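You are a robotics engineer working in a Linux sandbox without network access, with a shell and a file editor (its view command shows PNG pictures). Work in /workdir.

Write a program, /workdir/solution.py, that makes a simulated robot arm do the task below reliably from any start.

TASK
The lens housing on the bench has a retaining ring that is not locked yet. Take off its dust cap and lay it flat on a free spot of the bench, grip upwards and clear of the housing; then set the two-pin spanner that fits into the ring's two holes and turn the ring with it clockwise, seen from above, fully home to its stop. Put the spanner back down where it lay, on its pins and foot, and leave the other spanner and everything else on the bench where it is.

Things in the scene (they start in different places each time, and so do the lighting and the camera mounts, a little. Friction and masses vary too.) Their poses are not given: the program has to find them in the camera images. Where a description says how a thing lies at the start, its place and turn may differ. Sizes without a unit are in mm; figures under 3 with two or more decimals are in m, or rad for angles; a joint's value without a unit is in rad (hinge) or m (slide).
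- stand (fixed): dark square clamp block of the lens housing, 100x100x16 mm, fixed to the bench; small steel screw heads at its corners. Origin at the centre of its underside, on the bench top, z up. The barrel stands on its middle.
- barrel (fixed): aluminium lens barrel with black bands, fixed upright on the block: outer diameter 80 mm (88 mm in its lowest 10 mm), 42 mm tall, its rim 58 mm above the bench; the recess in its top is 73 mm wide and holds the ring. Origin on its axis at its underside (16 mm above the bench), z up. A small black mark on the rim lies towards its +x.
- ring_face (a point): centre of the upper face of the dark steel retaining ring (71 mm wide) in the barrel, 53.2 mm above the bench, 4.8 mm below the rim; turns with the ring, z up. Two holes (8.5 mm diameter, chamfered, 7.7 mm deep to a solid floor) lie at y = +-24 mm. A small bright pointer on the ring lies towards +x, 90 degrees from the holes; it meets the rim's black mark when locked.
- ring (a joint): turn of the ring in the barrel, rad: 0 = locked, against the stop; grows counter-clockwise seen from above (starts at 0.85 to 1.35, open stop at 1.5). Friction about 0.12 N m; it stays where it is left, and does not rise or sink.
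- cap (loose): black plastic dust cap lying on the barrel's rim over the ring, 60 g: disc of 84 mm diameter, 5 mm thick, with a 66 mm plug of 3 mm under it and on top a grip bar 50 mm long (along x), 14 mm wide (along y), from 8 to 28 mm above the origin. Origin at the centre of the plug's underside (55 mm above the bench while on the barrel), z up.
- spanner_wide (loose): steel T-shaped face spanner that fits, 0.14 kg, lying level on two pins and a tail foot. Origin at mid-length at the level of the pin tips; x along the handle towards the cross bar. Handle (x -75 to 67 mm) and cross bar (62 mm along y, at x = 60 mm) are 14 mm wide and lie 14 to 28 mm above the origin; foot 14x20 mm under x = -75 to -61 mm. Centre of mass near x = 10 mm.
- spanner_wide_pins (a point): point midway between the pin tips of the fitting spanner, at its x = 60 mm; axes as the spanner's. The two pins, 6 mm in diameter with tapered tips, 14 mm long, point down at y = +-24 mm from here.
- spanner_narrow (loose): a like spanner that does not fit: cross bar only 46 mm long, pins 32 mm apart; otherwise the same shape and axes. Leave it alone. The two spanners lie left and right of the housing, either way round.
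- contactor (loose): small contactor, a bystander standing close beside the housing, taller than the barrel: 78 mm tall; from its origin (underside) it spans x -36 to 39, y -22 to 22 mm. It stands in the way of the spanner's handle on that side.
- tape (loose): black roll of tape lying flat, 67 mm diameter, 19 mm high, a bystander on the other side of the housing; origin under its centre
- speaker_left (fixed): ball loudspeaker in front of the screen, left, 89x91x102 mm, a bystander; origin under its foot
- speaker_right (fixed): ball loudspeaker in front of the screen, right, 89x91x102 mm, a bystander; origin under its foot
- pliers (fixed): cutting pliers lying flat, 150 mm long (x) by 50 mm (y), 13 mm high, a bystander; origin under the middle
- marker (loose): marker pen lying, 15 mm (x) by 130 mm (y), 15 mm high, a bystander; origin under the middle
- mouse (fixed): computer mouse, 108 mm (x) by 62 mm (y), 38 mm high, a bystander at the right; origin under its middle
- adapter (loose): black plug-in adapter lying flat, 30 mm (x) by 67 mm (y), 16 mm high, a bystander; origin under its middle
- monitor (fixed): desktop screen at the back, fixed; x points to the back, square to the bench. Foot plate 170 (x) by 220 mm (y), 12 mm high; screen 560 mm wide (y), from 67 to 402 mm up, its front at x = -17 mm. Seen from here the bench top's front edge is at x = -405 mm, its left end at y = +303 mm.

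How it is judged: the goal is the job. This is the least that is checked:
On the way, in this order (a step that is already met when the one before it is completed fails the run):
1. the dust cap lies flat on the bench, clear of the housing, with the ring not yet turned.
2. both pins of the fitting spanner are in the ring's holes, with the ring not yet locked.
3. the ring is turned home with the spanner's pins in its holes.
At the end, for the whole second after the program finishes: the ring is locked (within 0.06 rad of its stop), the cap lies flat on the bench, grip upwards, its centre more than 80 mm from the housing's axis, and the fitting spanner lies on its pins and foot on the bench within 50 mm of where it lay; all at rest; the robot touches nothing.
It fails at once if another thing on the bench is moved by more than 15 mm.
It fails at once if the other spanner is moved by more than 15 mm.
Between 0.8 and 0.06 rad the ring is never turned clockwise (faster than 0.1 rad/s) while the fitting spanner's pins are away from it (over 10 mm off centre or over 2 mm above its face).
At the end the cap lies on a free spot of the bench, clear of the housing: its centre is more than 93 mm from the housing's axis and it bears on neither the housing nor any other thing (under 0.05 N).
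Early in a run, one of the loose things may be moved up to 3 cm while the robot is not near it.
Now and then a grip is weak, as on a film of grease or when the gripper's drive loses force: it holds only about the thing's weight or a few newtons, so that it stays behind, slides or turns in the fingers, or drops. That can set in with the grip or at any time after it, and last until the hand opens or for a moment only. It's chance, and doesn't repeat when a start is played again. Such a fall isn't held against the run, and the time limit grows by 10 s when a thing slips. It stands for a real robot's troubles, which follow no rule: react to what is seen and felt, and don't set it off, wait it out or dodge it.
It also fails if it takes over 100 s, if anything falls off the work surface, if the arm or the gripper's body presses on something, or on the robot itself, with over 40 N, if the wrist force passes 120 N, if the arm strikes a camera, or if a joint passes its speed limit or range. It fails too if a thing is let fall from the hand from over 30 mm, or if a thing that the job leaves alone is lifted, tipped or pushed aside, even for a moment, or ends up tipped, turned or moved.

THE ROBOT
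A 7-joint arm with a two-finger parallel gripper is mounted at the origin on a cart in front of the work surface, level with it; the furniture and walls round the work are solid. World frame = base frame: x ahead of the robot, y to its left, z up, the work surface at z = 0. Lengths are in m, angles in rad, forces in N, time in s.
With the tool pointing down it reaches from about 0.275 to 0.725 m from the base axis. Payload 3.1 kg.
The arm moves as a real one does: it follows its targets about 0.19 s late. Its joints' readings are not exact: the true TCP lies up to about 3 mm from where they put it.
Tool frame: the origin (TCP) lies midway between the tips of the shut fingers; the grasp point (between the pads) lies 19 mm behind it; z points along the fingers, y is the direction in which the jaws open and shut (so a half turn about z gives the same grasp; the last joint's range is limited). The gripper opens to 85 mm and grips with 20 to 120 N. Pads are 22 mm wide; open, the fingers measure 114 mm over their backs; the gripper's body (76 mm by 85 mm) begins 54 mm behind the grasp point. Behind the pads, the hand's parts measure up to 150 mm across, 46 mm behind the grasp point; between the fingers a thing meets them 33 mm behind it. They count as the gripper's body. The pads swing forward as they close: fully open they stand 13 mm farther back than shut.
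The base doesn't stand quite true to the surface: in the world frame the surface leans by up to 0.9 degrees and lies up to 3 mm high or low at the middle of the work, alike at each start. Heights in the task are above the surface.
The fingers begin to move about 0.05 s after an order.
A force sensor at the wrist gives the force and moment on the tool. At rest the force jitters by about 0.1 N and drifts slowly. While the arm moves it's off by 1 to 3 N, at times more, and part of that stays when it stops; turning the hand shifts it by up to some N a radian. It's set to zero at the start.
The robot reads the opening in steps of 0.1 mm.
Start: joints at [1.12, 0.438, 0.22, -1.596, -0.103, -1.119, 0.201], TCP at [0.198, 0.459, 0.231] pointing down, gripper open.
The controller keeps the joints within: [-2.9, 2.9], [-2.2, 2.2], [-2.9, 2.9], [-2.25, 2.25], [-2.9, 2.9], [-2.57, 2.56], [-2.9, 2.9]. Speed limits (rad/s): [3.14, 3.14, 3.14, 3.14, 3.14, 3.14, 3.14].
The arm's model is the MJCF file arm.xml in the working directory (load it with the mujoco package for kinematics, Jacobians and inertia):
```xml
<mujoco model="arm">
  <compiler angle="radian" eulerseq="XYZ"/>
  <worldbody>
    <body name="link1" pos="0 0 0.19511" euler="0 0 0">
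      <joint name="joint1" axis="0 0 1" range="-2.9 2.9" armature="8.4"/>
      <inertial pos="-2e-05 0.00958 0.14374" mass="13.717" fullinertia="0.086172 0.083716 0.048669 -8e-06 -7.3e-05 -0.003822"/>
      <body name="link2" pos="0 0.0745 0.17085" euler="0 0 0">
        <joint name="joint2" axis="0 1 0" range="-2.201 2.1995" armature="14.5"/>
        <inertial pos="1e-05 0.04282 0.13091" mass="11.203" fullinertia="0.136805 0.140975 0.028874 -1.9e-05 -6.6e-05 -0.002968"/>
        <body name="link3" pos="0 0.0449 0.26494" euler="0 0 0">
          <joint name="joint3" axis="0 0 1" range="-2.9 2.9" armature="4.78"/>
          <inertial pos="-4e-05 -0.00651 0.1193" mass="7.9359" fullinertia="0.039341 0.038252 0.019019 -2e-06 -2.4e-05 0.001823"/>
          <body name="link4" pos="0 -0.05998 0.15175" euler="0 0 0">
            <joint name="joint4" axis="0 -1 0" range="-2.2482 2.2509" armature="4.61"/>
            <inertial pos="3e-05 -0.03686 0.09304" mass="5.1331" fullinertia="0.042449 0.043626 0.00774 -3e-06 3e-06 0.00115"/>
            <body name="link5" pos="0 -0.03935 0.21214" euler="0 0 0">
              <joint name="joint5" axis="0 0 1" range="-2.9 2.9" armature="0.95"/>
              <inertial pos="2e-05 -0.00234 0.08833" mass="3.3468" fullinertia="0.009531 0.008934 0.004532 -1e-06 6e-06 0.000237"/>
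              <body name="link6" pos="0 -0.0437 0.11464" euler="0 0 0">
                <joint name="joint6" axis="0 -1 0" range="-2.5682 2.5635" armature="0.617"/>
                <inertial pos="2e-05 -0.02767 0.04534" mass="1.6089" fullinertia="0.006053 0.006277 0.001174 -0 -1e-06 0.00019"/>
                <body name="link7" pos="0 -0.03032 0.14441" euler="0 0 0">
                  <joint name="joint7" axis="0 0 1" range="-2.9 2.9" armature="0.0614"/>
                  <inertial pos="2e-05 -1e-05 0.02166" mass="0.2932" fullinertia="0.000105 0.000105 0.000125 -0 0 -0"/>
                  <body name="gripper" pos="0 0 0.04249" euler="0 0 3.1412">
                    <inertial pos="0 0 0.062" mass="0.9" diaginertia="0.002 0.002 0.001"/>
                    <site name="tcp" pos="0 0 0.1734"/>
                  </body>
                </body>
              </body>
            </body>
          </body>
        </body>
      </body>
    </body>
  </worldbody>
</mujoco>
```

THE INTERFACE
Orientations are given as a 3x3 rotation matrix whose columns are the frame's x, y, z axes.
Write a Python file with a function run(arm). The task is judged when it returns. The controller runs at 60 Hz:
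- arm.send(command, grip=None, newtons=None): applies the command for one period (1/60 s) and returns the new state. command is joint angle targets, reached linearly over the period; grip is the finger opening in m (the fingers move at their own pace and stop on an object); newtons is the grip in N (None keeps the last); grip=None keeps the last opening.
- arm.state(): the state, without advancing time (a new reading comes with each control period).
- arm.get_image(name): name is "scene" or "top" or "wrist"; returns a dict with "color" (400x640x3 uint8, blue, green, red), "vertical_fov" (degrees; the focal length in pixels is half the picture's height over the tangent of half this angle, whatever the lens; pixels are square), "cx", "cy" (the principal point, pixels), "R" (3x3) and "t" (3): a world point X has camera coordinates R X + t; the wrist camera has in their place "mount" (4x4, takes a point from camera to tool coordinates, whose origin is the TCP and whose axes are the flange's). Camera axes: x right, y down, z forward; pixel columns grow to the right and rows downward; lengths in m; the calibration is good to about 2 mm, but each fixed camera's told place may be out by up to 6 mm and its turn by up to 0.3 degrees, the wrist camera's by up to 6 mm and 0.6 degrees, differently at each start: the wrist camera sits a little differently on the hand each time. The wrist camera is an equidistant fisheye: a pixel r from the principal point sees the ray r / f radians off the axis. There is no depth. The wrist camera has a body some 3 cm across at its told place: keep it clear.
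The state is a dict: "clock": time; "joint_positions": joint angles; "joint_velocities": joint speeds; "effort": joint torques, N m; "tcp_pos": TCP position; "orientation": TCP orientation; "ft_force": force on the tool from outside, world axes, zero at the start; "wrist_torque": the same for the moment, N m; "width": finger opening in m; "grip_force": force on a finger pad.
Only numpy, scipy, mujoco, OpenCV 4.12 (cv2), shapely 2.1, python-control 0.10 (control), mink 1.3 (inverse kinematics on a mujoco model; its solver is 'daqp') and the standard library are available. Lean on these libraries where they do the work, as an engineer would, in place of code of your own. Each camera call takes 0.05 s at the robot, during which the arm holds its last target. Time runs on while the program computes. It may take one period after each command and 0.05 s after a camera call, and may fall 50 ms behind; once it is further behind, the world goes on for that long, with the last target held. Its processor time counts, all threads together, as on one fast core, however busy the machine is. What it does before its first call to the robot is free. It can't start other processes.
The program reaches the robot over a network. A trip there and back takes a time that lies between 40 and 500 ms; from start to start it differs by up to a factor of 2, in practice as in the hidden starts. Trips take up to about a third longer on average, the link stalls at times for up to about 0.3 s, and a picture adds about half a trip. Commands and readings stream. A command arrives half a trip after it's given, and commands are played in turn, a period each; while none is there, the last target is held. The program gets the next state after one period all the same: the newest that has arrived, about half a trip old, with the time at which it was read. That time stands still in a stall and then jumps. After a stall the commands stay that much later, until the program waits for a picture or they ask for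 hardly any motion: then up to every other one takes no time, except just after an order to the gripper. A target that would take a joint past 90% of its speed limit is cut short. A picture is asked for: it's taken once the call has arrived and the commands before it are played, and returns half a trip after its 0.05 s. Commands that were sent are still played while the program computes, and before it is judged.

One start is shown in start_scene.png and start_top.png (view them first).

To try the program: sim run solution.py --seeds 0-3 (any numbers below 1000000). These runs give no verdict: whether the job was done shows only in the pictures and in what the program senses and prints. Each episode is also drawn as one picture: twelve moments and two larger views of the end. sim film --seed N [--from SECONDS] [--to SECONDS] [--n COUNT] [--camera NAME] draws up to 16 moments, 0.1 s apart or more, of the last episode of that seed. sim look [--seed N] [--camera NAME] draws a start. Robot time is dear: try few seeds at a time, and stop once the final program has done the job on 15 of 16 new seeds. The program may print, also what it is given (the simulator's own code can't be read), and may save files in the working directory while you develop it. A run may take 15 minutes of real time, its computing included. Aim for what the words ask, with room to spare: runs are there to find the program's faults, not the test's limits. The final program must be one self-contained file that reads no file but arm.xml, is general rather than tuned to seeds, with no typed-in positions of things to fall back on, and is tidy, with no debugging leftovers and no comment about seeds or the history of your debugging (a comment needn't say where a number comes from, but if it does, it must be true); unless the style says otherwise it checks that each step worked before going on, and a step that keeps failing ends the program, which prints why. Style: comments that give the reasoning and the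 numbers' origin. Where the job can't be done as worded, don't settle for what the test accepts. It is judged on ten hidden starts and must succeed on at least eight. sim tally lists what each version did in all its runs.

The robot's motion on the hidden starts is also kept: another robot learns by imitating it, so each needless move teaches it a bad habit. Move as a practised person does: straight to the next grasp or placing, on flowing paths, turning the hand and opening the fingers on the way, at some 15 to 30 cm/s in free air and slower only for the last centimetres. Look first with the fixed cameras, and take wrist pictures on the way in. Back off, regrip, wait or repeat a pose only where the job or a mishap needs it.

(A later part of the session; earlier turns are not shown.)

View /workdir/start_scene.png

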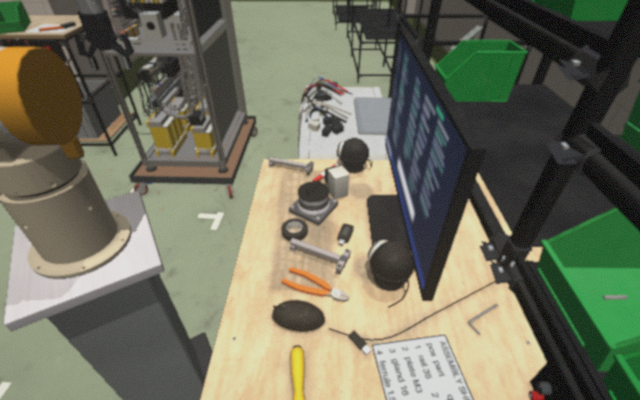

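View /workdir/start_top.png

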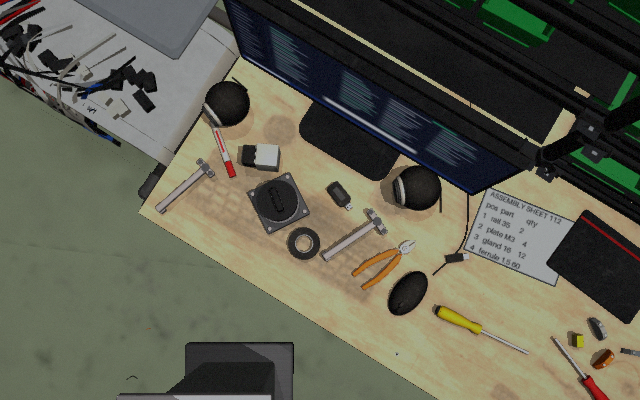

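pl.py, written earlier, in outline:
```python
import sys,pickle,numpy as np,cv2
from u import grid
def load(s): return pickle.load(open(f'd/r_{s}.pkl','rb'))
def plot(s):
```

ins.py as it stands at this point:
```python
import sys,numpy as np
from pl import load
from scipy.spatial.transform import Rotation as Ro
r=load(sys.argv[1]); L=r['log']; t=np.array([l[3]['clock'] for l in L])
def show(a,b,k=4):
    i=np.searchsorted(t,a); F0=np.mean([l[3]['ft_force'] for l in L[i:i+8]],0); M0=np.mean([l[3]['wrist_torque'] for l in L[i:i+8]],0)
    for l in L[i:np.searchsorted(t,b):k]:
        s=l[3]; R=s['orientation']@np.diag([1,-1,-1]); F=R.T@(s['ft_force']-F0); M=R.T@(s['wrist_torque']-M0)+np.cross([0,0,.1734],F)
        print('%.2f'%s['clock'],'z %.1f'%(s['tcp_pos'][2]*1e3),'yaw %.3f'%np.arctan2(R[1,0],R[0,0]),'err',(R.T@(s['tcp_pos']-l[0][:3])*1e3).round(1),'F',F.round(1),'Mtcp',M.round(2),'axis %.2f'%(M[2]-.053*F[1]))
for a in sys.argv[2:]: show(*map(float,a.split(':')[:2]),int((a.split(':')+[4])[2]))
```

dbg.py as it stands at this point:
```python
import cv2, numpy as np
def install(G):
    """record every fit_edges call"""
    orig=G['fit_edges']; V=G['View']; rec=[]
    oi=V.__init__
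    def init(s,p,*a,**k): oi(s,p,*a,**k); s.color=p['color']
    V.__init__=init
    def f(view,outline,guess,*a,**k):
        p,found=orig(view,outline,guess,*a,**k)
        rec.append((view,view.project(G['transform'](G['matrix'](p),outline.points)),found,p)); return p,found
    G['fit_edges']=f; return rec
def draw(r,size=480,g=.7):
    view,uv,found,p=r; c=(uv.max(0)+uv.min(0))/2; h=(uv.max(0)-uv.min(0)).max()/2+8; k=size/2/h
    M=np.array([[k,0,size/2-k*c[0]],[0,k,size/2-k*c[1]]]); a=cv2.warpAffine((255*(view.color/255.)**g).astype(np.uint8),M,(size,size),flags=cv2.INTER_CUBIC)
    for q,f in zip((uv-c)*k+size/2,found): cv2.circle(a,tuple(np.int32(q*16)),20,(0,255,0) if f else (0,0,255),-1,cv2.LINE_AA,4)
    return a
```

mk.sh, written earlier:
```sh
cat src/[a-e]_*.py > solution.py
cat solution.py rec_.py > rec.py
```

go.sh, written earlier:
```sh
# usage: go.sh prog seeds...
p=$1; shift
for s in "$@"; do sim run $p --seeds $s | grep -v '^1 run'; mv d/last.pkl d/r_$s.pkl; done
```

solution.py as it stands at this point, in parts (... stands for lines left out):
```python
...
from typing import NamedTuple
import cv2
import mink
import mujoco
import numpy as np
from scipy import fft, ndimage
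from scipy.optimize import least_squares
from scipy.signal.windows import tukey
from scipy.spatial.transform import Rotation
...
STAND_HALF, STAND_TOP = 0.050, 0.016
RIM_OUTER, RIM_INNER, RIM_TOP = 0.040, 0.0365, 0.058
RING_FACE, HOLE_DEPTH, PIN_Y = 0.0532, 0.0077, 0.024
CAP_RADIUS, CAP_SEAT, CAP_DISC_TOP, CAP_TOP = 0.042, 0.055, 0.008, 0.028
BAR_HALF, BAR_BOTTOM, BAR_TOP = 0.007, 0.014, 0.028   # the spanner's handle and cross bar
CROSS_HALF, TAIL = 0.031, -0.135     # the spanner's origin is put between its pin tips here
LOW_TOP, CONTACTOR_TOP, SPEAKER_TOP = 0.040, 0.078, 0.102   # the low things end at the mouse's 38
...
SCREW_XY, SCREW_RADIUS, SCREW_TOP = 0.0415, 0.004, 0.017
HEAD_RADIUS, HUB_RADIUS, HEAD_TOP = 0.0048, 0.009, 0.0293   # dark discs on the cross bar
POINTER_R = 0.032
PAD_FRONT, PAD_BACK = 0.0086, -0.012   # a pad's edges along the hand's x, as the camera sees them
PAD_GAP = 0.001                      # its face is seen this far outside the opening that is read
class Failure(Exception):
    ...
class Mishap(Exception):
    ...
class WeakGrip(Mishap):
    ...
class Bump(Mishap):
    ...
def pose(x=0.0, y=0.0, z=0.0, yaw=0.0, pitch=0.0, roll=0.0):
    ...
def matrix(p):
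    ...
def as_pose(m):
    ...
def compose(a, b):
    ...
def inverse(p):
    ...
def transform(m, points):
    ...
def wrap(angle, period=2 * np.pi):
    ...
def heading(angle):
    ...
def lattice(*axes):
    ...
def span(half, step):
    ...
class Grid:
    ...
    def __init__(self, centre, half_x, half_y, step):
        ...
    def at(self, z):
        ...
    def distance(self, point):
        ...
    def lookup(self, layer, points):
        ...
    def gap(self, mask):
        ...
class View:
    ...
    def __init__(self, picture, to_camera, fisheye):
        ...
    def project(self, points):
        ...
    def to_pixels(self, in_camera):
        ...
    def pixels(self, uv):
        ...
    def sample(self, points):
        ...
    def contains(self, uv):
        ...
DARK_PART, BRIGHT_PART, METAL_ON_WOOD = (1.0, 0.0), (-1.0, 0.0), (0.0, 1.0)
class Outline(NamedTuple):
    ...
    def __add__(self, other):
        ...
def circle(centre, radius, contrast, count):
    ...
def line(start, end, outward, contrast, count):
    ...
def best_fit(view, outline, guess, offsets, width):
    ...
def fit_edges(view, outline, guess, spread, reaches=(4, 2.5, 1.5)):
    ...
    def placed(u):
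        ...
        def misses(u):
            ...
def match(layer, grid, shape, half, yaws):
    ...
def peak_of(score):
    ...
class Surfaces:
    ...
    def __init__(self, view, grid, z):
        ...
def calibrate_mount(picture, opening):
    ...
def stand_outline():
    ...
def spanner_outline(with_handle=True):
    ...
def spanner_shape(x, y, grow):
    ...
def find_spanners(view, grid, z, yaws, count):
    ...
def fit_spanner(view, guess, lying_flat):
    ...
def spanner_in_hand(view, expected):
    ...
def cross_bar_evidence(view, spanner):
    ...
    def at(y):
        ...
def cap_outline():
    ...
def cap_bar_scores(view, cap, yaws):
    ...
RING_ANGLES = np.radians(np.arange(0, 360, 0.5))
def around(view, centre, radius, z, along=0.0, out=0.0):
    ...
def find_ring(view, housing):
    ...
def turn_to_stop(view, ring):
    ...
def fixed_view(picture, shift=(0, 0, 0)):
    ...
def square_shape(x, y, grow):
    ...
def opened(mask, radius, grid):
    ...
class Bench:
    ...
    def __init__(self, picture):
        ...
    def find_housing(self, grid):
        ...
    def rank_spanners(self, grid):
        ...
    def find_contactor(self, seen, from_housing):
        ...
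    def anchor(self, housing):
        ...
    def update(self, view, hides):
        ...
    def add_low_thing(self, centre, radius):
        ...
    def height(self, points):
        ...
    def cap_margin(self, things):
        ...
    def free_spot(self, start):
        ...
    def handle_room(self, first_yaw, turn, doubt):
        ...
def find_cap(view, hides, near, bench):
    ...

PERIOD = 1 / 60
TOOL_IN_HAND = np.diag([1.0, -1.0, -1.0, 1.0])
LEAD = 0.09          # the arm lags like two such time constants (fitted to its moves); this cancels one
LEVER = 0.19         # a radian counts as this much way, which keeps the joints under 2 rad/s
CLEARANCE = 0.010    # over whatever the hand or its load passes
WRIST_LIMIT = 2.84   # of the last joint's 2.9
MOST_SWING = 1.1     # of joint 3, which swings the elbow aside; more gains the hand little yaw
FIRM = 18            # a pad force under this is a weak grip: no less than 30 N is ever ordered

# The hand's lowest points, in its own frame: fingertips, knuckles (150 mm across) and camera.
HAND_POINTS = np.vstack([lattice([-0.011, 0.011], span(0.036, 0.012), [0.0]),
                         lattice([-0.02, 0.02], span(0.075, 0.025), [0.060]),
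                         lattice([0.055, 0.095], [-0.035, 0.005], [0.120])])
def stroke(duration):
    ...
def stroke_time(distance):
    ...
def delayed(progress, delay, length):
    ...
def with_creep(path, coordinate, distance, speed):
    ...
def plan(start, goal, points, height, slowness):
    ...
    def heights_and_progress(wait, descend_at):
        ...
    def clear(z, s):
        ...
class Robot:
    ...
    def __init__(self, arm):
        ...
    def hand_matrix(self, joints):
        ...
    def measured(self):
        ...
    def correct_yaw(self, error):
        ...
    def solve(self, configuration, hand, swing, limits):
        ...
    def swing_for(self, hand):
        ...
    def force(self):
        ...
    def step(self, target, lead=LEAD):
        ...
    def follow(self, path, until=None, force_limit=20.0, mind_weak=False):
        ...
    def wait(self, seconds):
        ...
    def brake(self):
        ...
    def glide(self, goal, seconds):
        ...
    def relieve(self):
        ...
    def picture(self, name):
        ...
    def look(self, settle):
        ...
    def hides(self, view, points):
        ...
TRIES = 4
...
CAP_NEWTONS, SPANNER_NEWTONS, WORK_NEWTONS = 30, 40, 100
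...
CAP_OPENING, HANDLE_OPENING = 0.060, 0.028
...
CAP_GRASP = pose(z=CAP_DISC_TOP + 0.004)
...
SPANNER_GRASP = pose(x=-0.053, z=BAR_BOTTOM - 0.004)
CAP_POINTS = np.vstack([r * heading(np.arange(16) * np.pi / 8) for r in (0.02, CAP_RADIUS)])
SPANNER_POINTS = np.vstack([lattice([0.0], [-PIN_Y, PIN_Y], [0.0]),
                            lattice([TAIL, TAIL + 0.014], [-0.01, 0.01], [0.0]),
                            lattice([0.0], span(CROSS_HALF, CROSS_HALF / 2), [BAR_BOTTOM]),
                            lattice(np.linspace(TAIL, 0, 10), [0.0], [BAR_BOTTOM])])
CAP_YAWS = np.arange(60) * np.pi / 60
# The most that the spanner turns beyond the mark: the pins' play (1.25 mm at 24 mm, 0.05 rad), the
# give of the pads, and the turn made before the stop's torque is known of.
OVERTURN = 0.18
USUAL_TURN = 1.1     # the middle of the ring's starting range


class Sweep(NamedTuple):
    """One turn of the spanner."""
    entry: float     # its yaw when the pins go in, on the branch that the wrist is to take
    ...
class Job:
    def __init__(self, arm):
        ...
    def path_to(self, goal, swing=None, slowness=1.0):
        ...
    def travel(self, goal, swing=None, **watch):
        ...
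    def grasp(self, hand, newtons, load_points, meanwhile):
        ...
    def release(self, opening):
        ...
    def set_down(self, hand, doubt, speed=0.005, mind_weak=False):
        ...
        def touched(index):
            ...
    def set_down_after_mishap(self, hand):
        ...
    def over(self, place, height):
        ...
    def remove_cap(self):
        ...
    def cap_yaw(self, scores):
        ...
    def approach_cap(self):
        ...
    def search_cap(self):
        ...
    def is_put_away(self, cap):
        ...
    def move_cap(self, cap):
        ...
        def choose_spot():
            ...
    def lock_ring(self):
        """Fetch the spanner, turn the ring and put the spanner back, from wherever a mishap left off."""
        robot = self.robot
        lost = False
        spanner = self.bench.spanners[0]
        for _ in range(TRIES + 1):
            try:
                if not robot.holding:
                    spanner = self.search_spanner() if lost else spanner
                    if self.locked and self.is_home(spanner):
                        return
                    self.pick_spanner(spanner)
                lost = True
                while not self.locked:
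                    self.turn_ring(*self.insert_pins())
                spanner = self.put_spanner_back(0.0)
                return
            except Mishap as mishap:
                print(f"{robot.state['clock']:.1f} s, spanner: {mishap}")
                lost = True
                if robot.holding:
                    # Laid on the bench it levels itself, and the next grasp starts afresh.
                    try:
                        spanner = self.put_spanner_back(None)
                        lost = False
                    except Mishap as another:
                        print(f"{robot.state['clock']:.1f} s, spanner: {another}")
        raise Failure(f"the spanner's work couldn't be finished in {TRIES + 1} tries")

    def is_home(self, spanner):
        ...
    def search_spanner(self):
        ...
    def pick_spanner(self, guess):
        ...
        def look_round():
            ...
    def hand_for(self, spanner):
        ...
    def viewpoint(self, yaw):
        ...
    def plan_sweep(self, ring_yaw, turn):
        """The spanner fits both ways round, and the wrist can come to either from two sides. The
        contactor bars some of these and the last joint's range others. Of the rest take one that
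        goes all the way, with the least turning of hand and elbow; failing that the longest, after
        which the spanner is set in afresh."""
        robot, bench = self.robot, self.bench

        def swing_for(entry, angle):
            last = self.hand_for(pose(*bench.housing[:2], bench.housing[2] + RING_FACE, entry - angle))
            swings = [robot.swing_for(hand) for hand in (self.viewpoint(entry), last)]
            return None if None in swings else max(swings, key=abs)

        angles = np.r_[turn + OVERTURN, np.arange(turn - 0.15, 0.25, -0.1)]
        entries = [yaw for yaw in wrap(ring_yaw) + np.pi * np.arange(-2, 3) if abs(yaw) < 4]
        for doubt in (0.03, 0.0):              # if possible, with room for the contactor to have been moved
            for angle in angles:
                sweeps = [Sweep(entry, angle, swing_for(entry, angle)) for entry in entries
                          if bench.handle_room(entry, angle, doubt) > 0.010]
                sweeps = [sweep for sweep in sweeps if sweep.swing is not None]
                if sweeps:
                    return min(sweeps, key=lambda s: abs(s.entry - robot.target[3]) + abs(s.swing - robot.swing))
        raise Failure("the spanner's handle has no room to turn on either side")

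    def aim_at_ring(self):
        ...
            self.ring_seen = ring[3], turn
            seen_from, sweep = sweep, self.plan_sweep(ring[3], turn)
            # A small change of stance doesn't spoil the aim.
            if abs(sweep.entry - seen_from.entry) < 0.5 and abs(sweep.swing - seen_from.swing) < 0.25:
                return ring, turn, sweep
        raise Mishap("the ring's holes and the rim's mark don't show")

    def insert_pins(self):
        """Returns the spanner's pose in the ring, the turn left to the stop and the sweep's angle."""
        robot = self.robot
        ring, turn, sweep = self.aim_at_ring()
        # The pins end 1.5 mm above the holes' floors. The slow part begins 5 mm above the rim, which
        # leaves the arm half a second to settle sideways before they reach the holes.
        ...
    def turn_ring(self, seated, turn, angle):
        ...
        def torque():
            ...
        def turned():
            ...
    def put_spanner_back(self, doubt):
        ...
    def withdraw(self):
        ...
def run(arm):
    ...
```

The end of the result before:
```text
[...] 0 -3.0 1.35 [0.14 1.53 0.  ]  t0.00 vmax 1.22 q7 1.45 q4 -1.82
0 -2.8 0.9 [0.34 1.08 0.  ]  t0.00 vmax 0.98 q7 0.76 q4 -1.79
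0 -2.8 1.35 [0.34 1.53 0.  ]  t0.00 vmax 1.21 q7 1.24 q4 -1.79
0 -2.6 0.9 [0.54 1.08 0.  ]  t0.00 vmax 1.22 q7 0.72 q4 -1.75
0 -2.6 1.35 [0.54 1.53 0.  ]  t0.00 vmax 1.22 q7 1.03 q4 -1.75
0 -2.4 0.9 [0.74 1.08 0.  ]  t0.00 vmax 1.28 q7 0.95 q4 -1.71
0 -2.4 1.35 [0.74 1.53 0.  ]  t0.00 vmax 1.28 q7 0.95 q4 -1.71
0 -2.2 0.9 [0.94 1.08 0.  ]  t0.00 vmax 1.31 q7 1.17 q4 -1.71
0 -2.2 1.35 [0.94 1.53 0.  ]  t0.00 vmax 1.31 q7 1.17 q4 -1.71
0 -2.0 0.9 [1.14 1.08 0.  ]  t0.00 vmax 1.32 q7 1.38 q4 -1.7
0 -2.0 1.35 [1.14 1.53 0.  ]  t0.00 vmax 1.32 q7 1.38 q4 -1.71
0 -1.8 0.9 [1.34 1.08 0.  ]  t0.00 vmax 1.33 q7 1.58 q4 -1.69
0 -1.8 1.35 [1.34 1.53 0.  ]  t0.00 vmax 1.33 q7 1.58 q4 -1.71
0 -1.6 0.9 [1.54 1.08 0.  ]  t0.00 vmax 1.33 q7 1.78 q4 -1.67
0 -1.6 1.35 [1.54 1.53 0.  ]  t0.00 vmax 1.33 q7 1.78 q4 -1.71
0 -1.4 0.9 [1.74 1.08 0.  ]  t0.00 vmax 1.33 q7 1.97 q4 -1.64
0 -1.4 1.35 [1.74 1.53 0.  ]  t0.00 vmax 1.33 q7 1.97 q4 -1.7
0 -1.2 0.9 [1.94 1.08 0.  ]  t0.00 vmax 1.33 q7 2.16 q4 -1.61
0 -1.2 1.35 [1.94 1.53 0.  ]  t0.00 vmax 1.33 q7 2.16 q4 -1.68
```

```bash
cd /workdir; sed -i 's/^MOST_SWING = 1.1 /MOST_SWING = 1.3 /' src/d_robot.py; sed -i 's/np.arange(turn - 0.15, 0.25, -0.1)/np.arange(turn - 0.05, 0.25, -0.1)/; s/^OVERTURN = 0.18/OVERTURN = 0.15/' src/e_job.py; sh mk.sh; sh go.sh rec.py 52 25 44
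cat > st.py <<'E'
import sys
exec(open('solution.py').read())
from pl import load
for s in sys.argv[1:]:
    r=load(s); L=r['log']; ev=r['ev']; F=np.array([l[3]['ft_force'] for l in L]); out=[]
    for k,(n,i,t) in enumerate(ev):
        e=ev[k+1][1] if k+1<len(ev) else len(L)
        if n=='insert_pins':
            f0=np.median(F[e-110:e-60],0); f=F[e-50:e+25]-f0; out.append('entry Fz %.0f Fxy %.0f'%(f[:,2].max(),np.hypot(f[:,0],f[:,1]).max()))
        if n=='turn_ring':
            f=F[i:e+20]-f0; Y=np.unwrap([np.arctan2(l[3]['orientation'][1,0],l[3]['orientation'][0,0]) for l in L[i:e+20]])
            P=np.array([l[3]['tcp_pos'] for l in L[i:e+20]]); M=np.array([l[3]['wrist_torque'][2] for l in L[i:e+20]]); T=M-.053*(np.cos(Y)*F[i:e+20,1]-np.sin(Y)*F[i:e+20,0]); T-=T[0]
            out.append('turn Fz %.0f Fxy %.0f Tmid %.2f Tmax %.2f at0.6 %.3f max %.3f zmin %.1f'%(f[:,2].max(),np.hypot(f[:,0],f[:,1]).max(),np.median(T[40:90]),T.max(),Y[0]-Y[np.argmax(T>.6)],Y[0]-Y.min(),(P[:-20,2].min()-L[i][0][2])*1e3))
        if n=='release': out.append('rel Fz %.0f'%(F[i-15:i+12,2].max()))
    g=np.array([[l[3]['clock'],l[3]['grip_force'],l[3]['width']] for l in L if l[2]==0]); w=g[(g[:,1]<18)&(g[:,1]>.3)&(g[:,2]<.0145)]
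    print(s,' | '.join(out),'weak %.1f-%.1f %.1fN n=%d'%(w[0,0],w[-1,0],np.median(w[:,1]),len(w)) if len(w)>4 else '')
E
python st.py 52 25 44 70 57
```

```text
seed 52: ran (26.14 s, 0.29 s of it while the program computed)
  peaks (forces smoothed over 0.04 s; joint_speed as a share of its limit): {'wrist_N': 14.67, 'joint_speed': 0.38}
  printed:
    sweep [2.96 1.2  0.6 ] ring-housing [0.1 0.1 0.2] yaw 6.102 top [6.099 1.046] turn 1.049 cdir -2.68 room [0.016, 0.067] held [ 52.6  -0.4 -13.3  -1.9] twist 0.0077
    sweep [2.96 1.2  0.6 ] done: cap on the bench, ring at its stop, spanner back in its place
    approach_cap@0.7 move_cap@4.3 release@7.9 pick_spanner@8.4 insert_pins@11.4 turn_ring@17.5 put_spanner_back@20.4 release@23.6 withdraw@24.1
    support [1.0, 1.0, 0.55, 0.78, 0.78, 0.92, 0.86, 1.0, 1.0, 0.93, 0.83, 0.91, 0.97]
seed 52 drawn, picture: /workdir/pics/film_28_52.png
seed 25: ran (74.56 s, 0.62 s of it while the program computed)
  peaks (forces smoothed over 0.04 s; joint_speed as a share of its limit): {'wrist_N': 25.69, 'joint_speed': 0.65}
  printed:
    9.2 s, cap: the grip has lost its force
    sweep [0.42 1.37 0.  ] ring-housing [1.1 0.1 1.8] yaw 0.428 top [0.417 1.22 ] turn 1.248 cdir 0.37 room [0.083, -0.007] held [ 52.   -0.4 -10.7  -2.2] twist 0.0072
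    sweep [0.43 1.4  0.  ] 22.7 s, spanner: the pins missed the holes
    sweep [0.43 1.4  0.  ] ring-housing [1.5 0.3 2.1] yaw 0.426 top [0.428 1.248] turn 1.246 cdir 0.37 room [0.083, -0.007] held [ 51.2  -0.4 -12.4  -1.5] twist 0.0072
    sweep [0.43 1.4  0.  ] 34.2 s, spanner: the pins missed the holes
    sweep [0.43 1.4  0.  ] ring-housing [1.2 0.4 1.6] yaw 0.425 top [0.426 1.246] turn 1.246 cdir 0.37 room [0.083, -0.007] held [ 51.5  -0.4 -12.5  -1.6] twist 0.0072
    sweep [0.43 1.4  0.  ] 45.5 s, spanner: the pins missed the holes
    sweep [0.43 1.4  0.  ] ring-housing [1.2 0.6 1.4] yaw 0.425 top [0.425 1.246] turn 1.246 cdir 0.37 room [0.083, -0.007] held [ 52.7  -0.5 -10.3  -1.9] twist 0.0072
    sweep [0.43 1.4  0.  ] 57.1 s, spanner: the pins missed the holes
    sweep [0.43 1.4  0.  ] ring-housing [1.2 0.6 1.7] yaw 0.428 top [0.425 1.246] turn 1.248 cdir 0.37 room [0.083, -0.007] held [ 51.5  -0.4 -12.2  -1.7] twist 0.0072
    sweep [0.43 1.4  0.  ] 68.5 s, spanner: the pins missed the holes
    stopped: the spanner's work couldn't be finished in 5 tries
    approach_cap@0.7 move_cap@4.3 release@9.0 search_cap@9.2 move_cap@10.5 release@14.3 pick_spanner@14.7 insert_pins@18.5 put_spanner_back@22.7 release@26.5 pick_spanner@27.0 insert_pins@29.6 put_spanner_back@34.2 release@38.0 pick_spanner@38.7 insert_pins@41.3 put_spanner_back@45.5 release@49.4 pick_spanner@49.9 insert_pins@52.6 put_spanner_back@57.1 release@60.9 pick_spanner@61.4 insert_pins@64.0 put_spanner_back@68.5 release@72.4
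    support [1.0, 0.97, 0.55, 0.82, 0.96, 0.75, 0.91, 0.77, 1.0, 0.92, 0.9, 0.89, 1.0, 0.93, 0.98, 0.87, 0.95, 0.88, 0.9, 0.94, 0.9, 0.95, 0.89, 0.97, 0.92, 0.93, 0.97, 0.95, 0.97, 0.89, 0.95, 0.92, 0.91, 1.0, 0.88, 0.92, 0.9, 0.97, 0.88, 0.92]
seed 25 drawn, picture: /workdir/pics/film_29_25.png
seed 44: ran (27.16 s, 0.47 s of it while the program computed)
  peaks (forces smoothed over 0.04 s; joint_speed as a share of its limit): {'wrist_N': 19.22, 'joint_speed': 0.49}
  printed:
    sweep [-1.88  1.46 -0.4 ] ring-housing [0.3 2.5 1.3] yaw 1.242 top [1.261 1.314] turn 1.303 cdir -2.38 room [-0.007, 0.073] held [ 53.4  -0.4 -10.5  -0. ] twist 0.0127
    sweep [-1.9   1.45 -0.4 ] done: cap on the bench, ring at its stop, spanner back in its place
    approach_cap@1.1 move_cap@5.0 release@9.1 pick_spanner@9.7 insert_pins@13.7 turn_ring@18.2 put_spanner_back@21.6 release@24.3 withdraw@25.0
    support [1.0, 1.0, 0.55, 0.57, 0.67, 0.89, 0.91, 1.0, 0.97, 0.95, 0.99, 0.91, 0.98]
seed 44 drawn, picture: /workdir/pics/film_30_44.png
52 rel Fz 10 | entry Fz 1 Fxy 1 | turn Fz 17 Fxy 7 Tmid 0.20 Tmax 1.27 at0.6 1.130 max 1.155 zmin -2.0 | rel Fz 0 
25 rel Fz 1 | rel Fz 14 | entry Fz 22 Fxy 7 | rel Fz 17 | entry Fz 26 Fxy 6 | rel Fz 5 | entry Fz 23 Fxy 7 | rel Fz 14 | entry Fz 24 Fxy 7 | rel Fz 13 | entry Fz 22 Fxy 5 | rel Fz 4 weak 6.0-18.2 7.7N n=181
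44 rel Fz 12 | entry Fz 1 Fxy 1 | turn Fz 6 Fxy 12 Tmid 0.14 Tmax 1.89 at0.6 1.381 max 1.428 zmin -1.2 | rel Fz 1 
70 rel Fz 13 | entry Fz 1 Fxy 2 | turn Fz 23 Fxy 13 Tmid 0.13 Tmax 1.27 at0.6 0.997 max 1.025 zmin -2.0 | rel Fz 0 
57 rel Fz 17 | entry Fz 0 Fxy 2 | turn Fz 17 Fxy 9 Tmid 0.19 Tmax 1.24 at0.6 1.318 max 1.344 zmin -2.0 | rel Fz 0
```

```bash
cd /workdir; python ins.py 25 21.3:22.8:5 55.9:57.2:5; python - <<'E'
from pl import *
import dbg
r=load(25); A=[]
class V: pass
for j,uv,f,p,_ in r['fits']:
    if j in (10,11,30,31) : print(j,len(f),(p*1e3).round(1),r['pics'][j][2]['tcp_pos'].round(4)); v=V(); v.color=r['pics'][j][1]['color']; A.append(dbg.draw((v,uv,f,p),600,1))
print([(i,p[3]) for i,p in enumerate(r['pics'])])
cv2.imwrite('a.png',grid(A,3))
E
```

View /workdir/a.png

```text
21.31 z 80.9 yaw 0.438 err [-6.6  2.1 10. ] F [-0.5 -0.4  0.3] Mtcp [ 0.08 -0.11 -0.01] axis 0.02
21.37 z 76.5 yaw 0.439 err [-3.1  2.   7. ] F [ 0.4 -0.1  0.3] Mtcp [0.03 0.07 0.  ] axis 0.01
21.48 z 72.0 yaw 0.439 err [-0.5  1.6  3.8] F [-0.4  0.3 -0. ] Mtcp [-0.06 -0.02 -0.  ] axis -0.02
21.57 z 71.0 yaw 0.438 err [-0.1  0.8  4.2] F [-0.7 -0.   0.8] Mtcp [ 0.   -0.06  0.  ] axis 0.00
21.62 z 70.6 yaw 0.438 err [0.5 0.4 5.1] F [-0.8  0.7  1.1] Mtcp [-0.11 -0.08  0.01] axis -0.03
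21.73 z 69.2 yaw 0.438 err [ 0.9 -0.   5.1] F [-0.7  0.2  1.2] Mtcp [-0.03 -0.04  0.  ] axis -0.01
21.82 z 67.7 yaw 0.438 err [ 1.3 -0.2  4.9] F [-1.1  0.5  0.9] Mtcp [-0.08 -0.12 -0.  ] axis -0.03
21.89 z 66.5 yaw 0.438 err [ 1.4 -0.4  5. ] F [-1.1  0.2  1.3] Mtcp [-0.03 -0.1   0.01] axis -0.01
21.98 z 65.2 yaw 0.438 err [ 1.7 -0.6  5. ] F [-0.4  0.6  1.2] Mtcp [-0.11 -0.01  0.01] axis -0.02
22.05 z 64.0 yaw 0.437 err [ 1.7 -0.8  5.1] F [-1.5  0.6  0.8] Mtcp [-0.07 -0.05 -0.02] axis -0.05
22.13 z 62.8 yaw 0.438 err [ 1.5 -0.8  3.9] F [-2.9  1.1  7.1] Mtcp [-0.09 -0.32  0.03] axis -0.03
22.23 z 61.7 yaw 0.438 err [ 1.2 -0.9  2.7] F [-4.   1.6 15.5] Mtcp [ 0.04 -0.61  0.06] axis -0.02
22.27 z 61.2 yaw 0.438 err [ 1.1 -0.9  2.2] F [-5.4  2.7 19.2] Mtcp [ 0.05 -0.82  0.08] axis -0.06
22.38 z 60.6 yaw 0.438 err [ 1.  -1.   1.7] F [-6.5  3.3 22.9] Mtcp [ 0.07 -1.    0.1 ] axis -0.07
22.75 z 60.6 yaw 0.438 err [ 1.  -1.   1.3] F [-6.8  3.4 23. ] Mtcp [ 0.07 -0.97  0.11] axis -0.07
55.91 z 69.8 yaw 0.436 err [0.6 0.2 4.9] F [0.2 0.1 0.1] Mtcp [-0.02  0.03  0.01] axis -0.00
55.98 z 68.9 yaw 0.435 err [ 0.8 -0.2  5.2] F [ 0.2 -0.2  0. ] Mtcp [ 0.02  0.04 -0.  ] axis 0.01
56.08 z 67.2 yaw 0.435 err [ 1.3 -0.4  4.9] F [-0.   0.1 -0.1] Mtcp [0.   0.01 0.  ] axis -0.00
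56.12 z 66.7 yaw 0.435 err [ 1.3 -0.4  5.7] F [-0.1 -0.2 -0.1] Mtcp [ 0.04 -0.01  0.  ] axis 0.01
56.22 z 65.1 yaw 0.435 err [ 1.6 -0.7  5.4] F [ 0.1  0.1 -0.5] Mtcp [ 0.    0.02 -0.  ] axis -0.01
56.31 z 63.8 yaw 0.435 err [ 1.7 -1.   5.5] F [-0.7  0.5  3. ] Mtcp [ 0.12 -0.07 -0.  ] axis -0.03
56.42 z 62.5 yaw 0.435 err [ 1.4 -0.9  4.4] F [-1.7 -0.   4.5] Mtcp [ 0.   -0.22  0.02] axis 0.03
56.50 z 61.8 yaw 0.435 err [ 1.2 -0.9  3.7] F [-2.6  0.4  9.5] Mtcp [ 0.01 -0.49  0.05] axis 0.03
56.58 z 61.2 yaw 0.435 err [ 1.1 -1.   3. ] F [-4.3  1.1 15.3] Mtcp [ 0.05 -0.65  0.08] axis 0.02
56.67 z 60.2 yaw 0.435 err [ 0.9 -1.1  2.1] F [-6.   2.6 21.9] Mtcp [ 0.11 -1.01  0.12] axis -0.02
56.75 z 60.0 yaw 0.435 err [ 0.8 -1.2  1.8] F [-5.6  3.2 23.5] Mtcp [ 0.18 -1.05  0.15] axis -0.02
57.13 z 59.9 yaw 0.435 err [ 0.8 -1.2  1.4] F [-5.7  3.4 23.4] Mtcp [ 0.17 -1.05  0.15] axis -0.03
57.19 z 59.9 yaw 0.435 err [ 0.8 -1.2 -2.3] F [-5.7  3.4 23.4] Mtcp [ 0.17 -1.03  0.15] axis -0.03
10 60 [ 52.   -0.4 -10.7  -2.2   0.    0. ] [ 0.414  -0.2151  0.109 ]
10 120 [ 504.1 -174.8    1.2    0.     0.     0. ] [ 0.414  -0.2151  0.109 ]
10 32 [ 503.8 -174.9    1.2  427.8    0.     0. ] [ 0.414  -0.2151  0.109 ]
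11 60 [ 504.9 -175.2   52.   430.8    0.     0. ] [ 0.4579 -0.1965  0.0606]
30 60 [ 51.5  -0.4 -12.2  -1.7   0.    0. ] [ 0.4151 -0.2149  0.1104]
30 120 [ 504.1 -174.3    1.1    0.     0.     0. ] [ 0.4151 -0.2149  0.1104]
30 32 [ 503.8 -174.4    1.1  427.9    0.     0. ] [ 0.4151 -0.2149  0.1104]
31 60 [ 504.9 -175.4   52.   428.8    0.     0. ] [ 0.4584 -0.1964  0.0621]
[(0, 0.0), (1, 0.2083), (2, 4.0667), (3, 5.2583), (4, 10.075), (5, 11.4167), (6, 14.3917), (7, 16.7333), (8, 17.8667), (9, 18.175), (10, 20.1917), (11, 22.425), (12, 26.675), (13, 27.8583), (14, 29.2417), (15, 31.2917), (16, 33.9667), (17, 38.2083), (18, 39.55), (19, 40.9167), (20, 43.0167), (21, 45.2583), (22, 49.5083), (23, 50.7417), (24, 52.1167), (25, 54.2917), (26, 56.7833), (27, 60.9833), (28, 62.175), (29, 63.6167), (30, 65.7583), (31, 68.2417), (32, 72.5083)]
```

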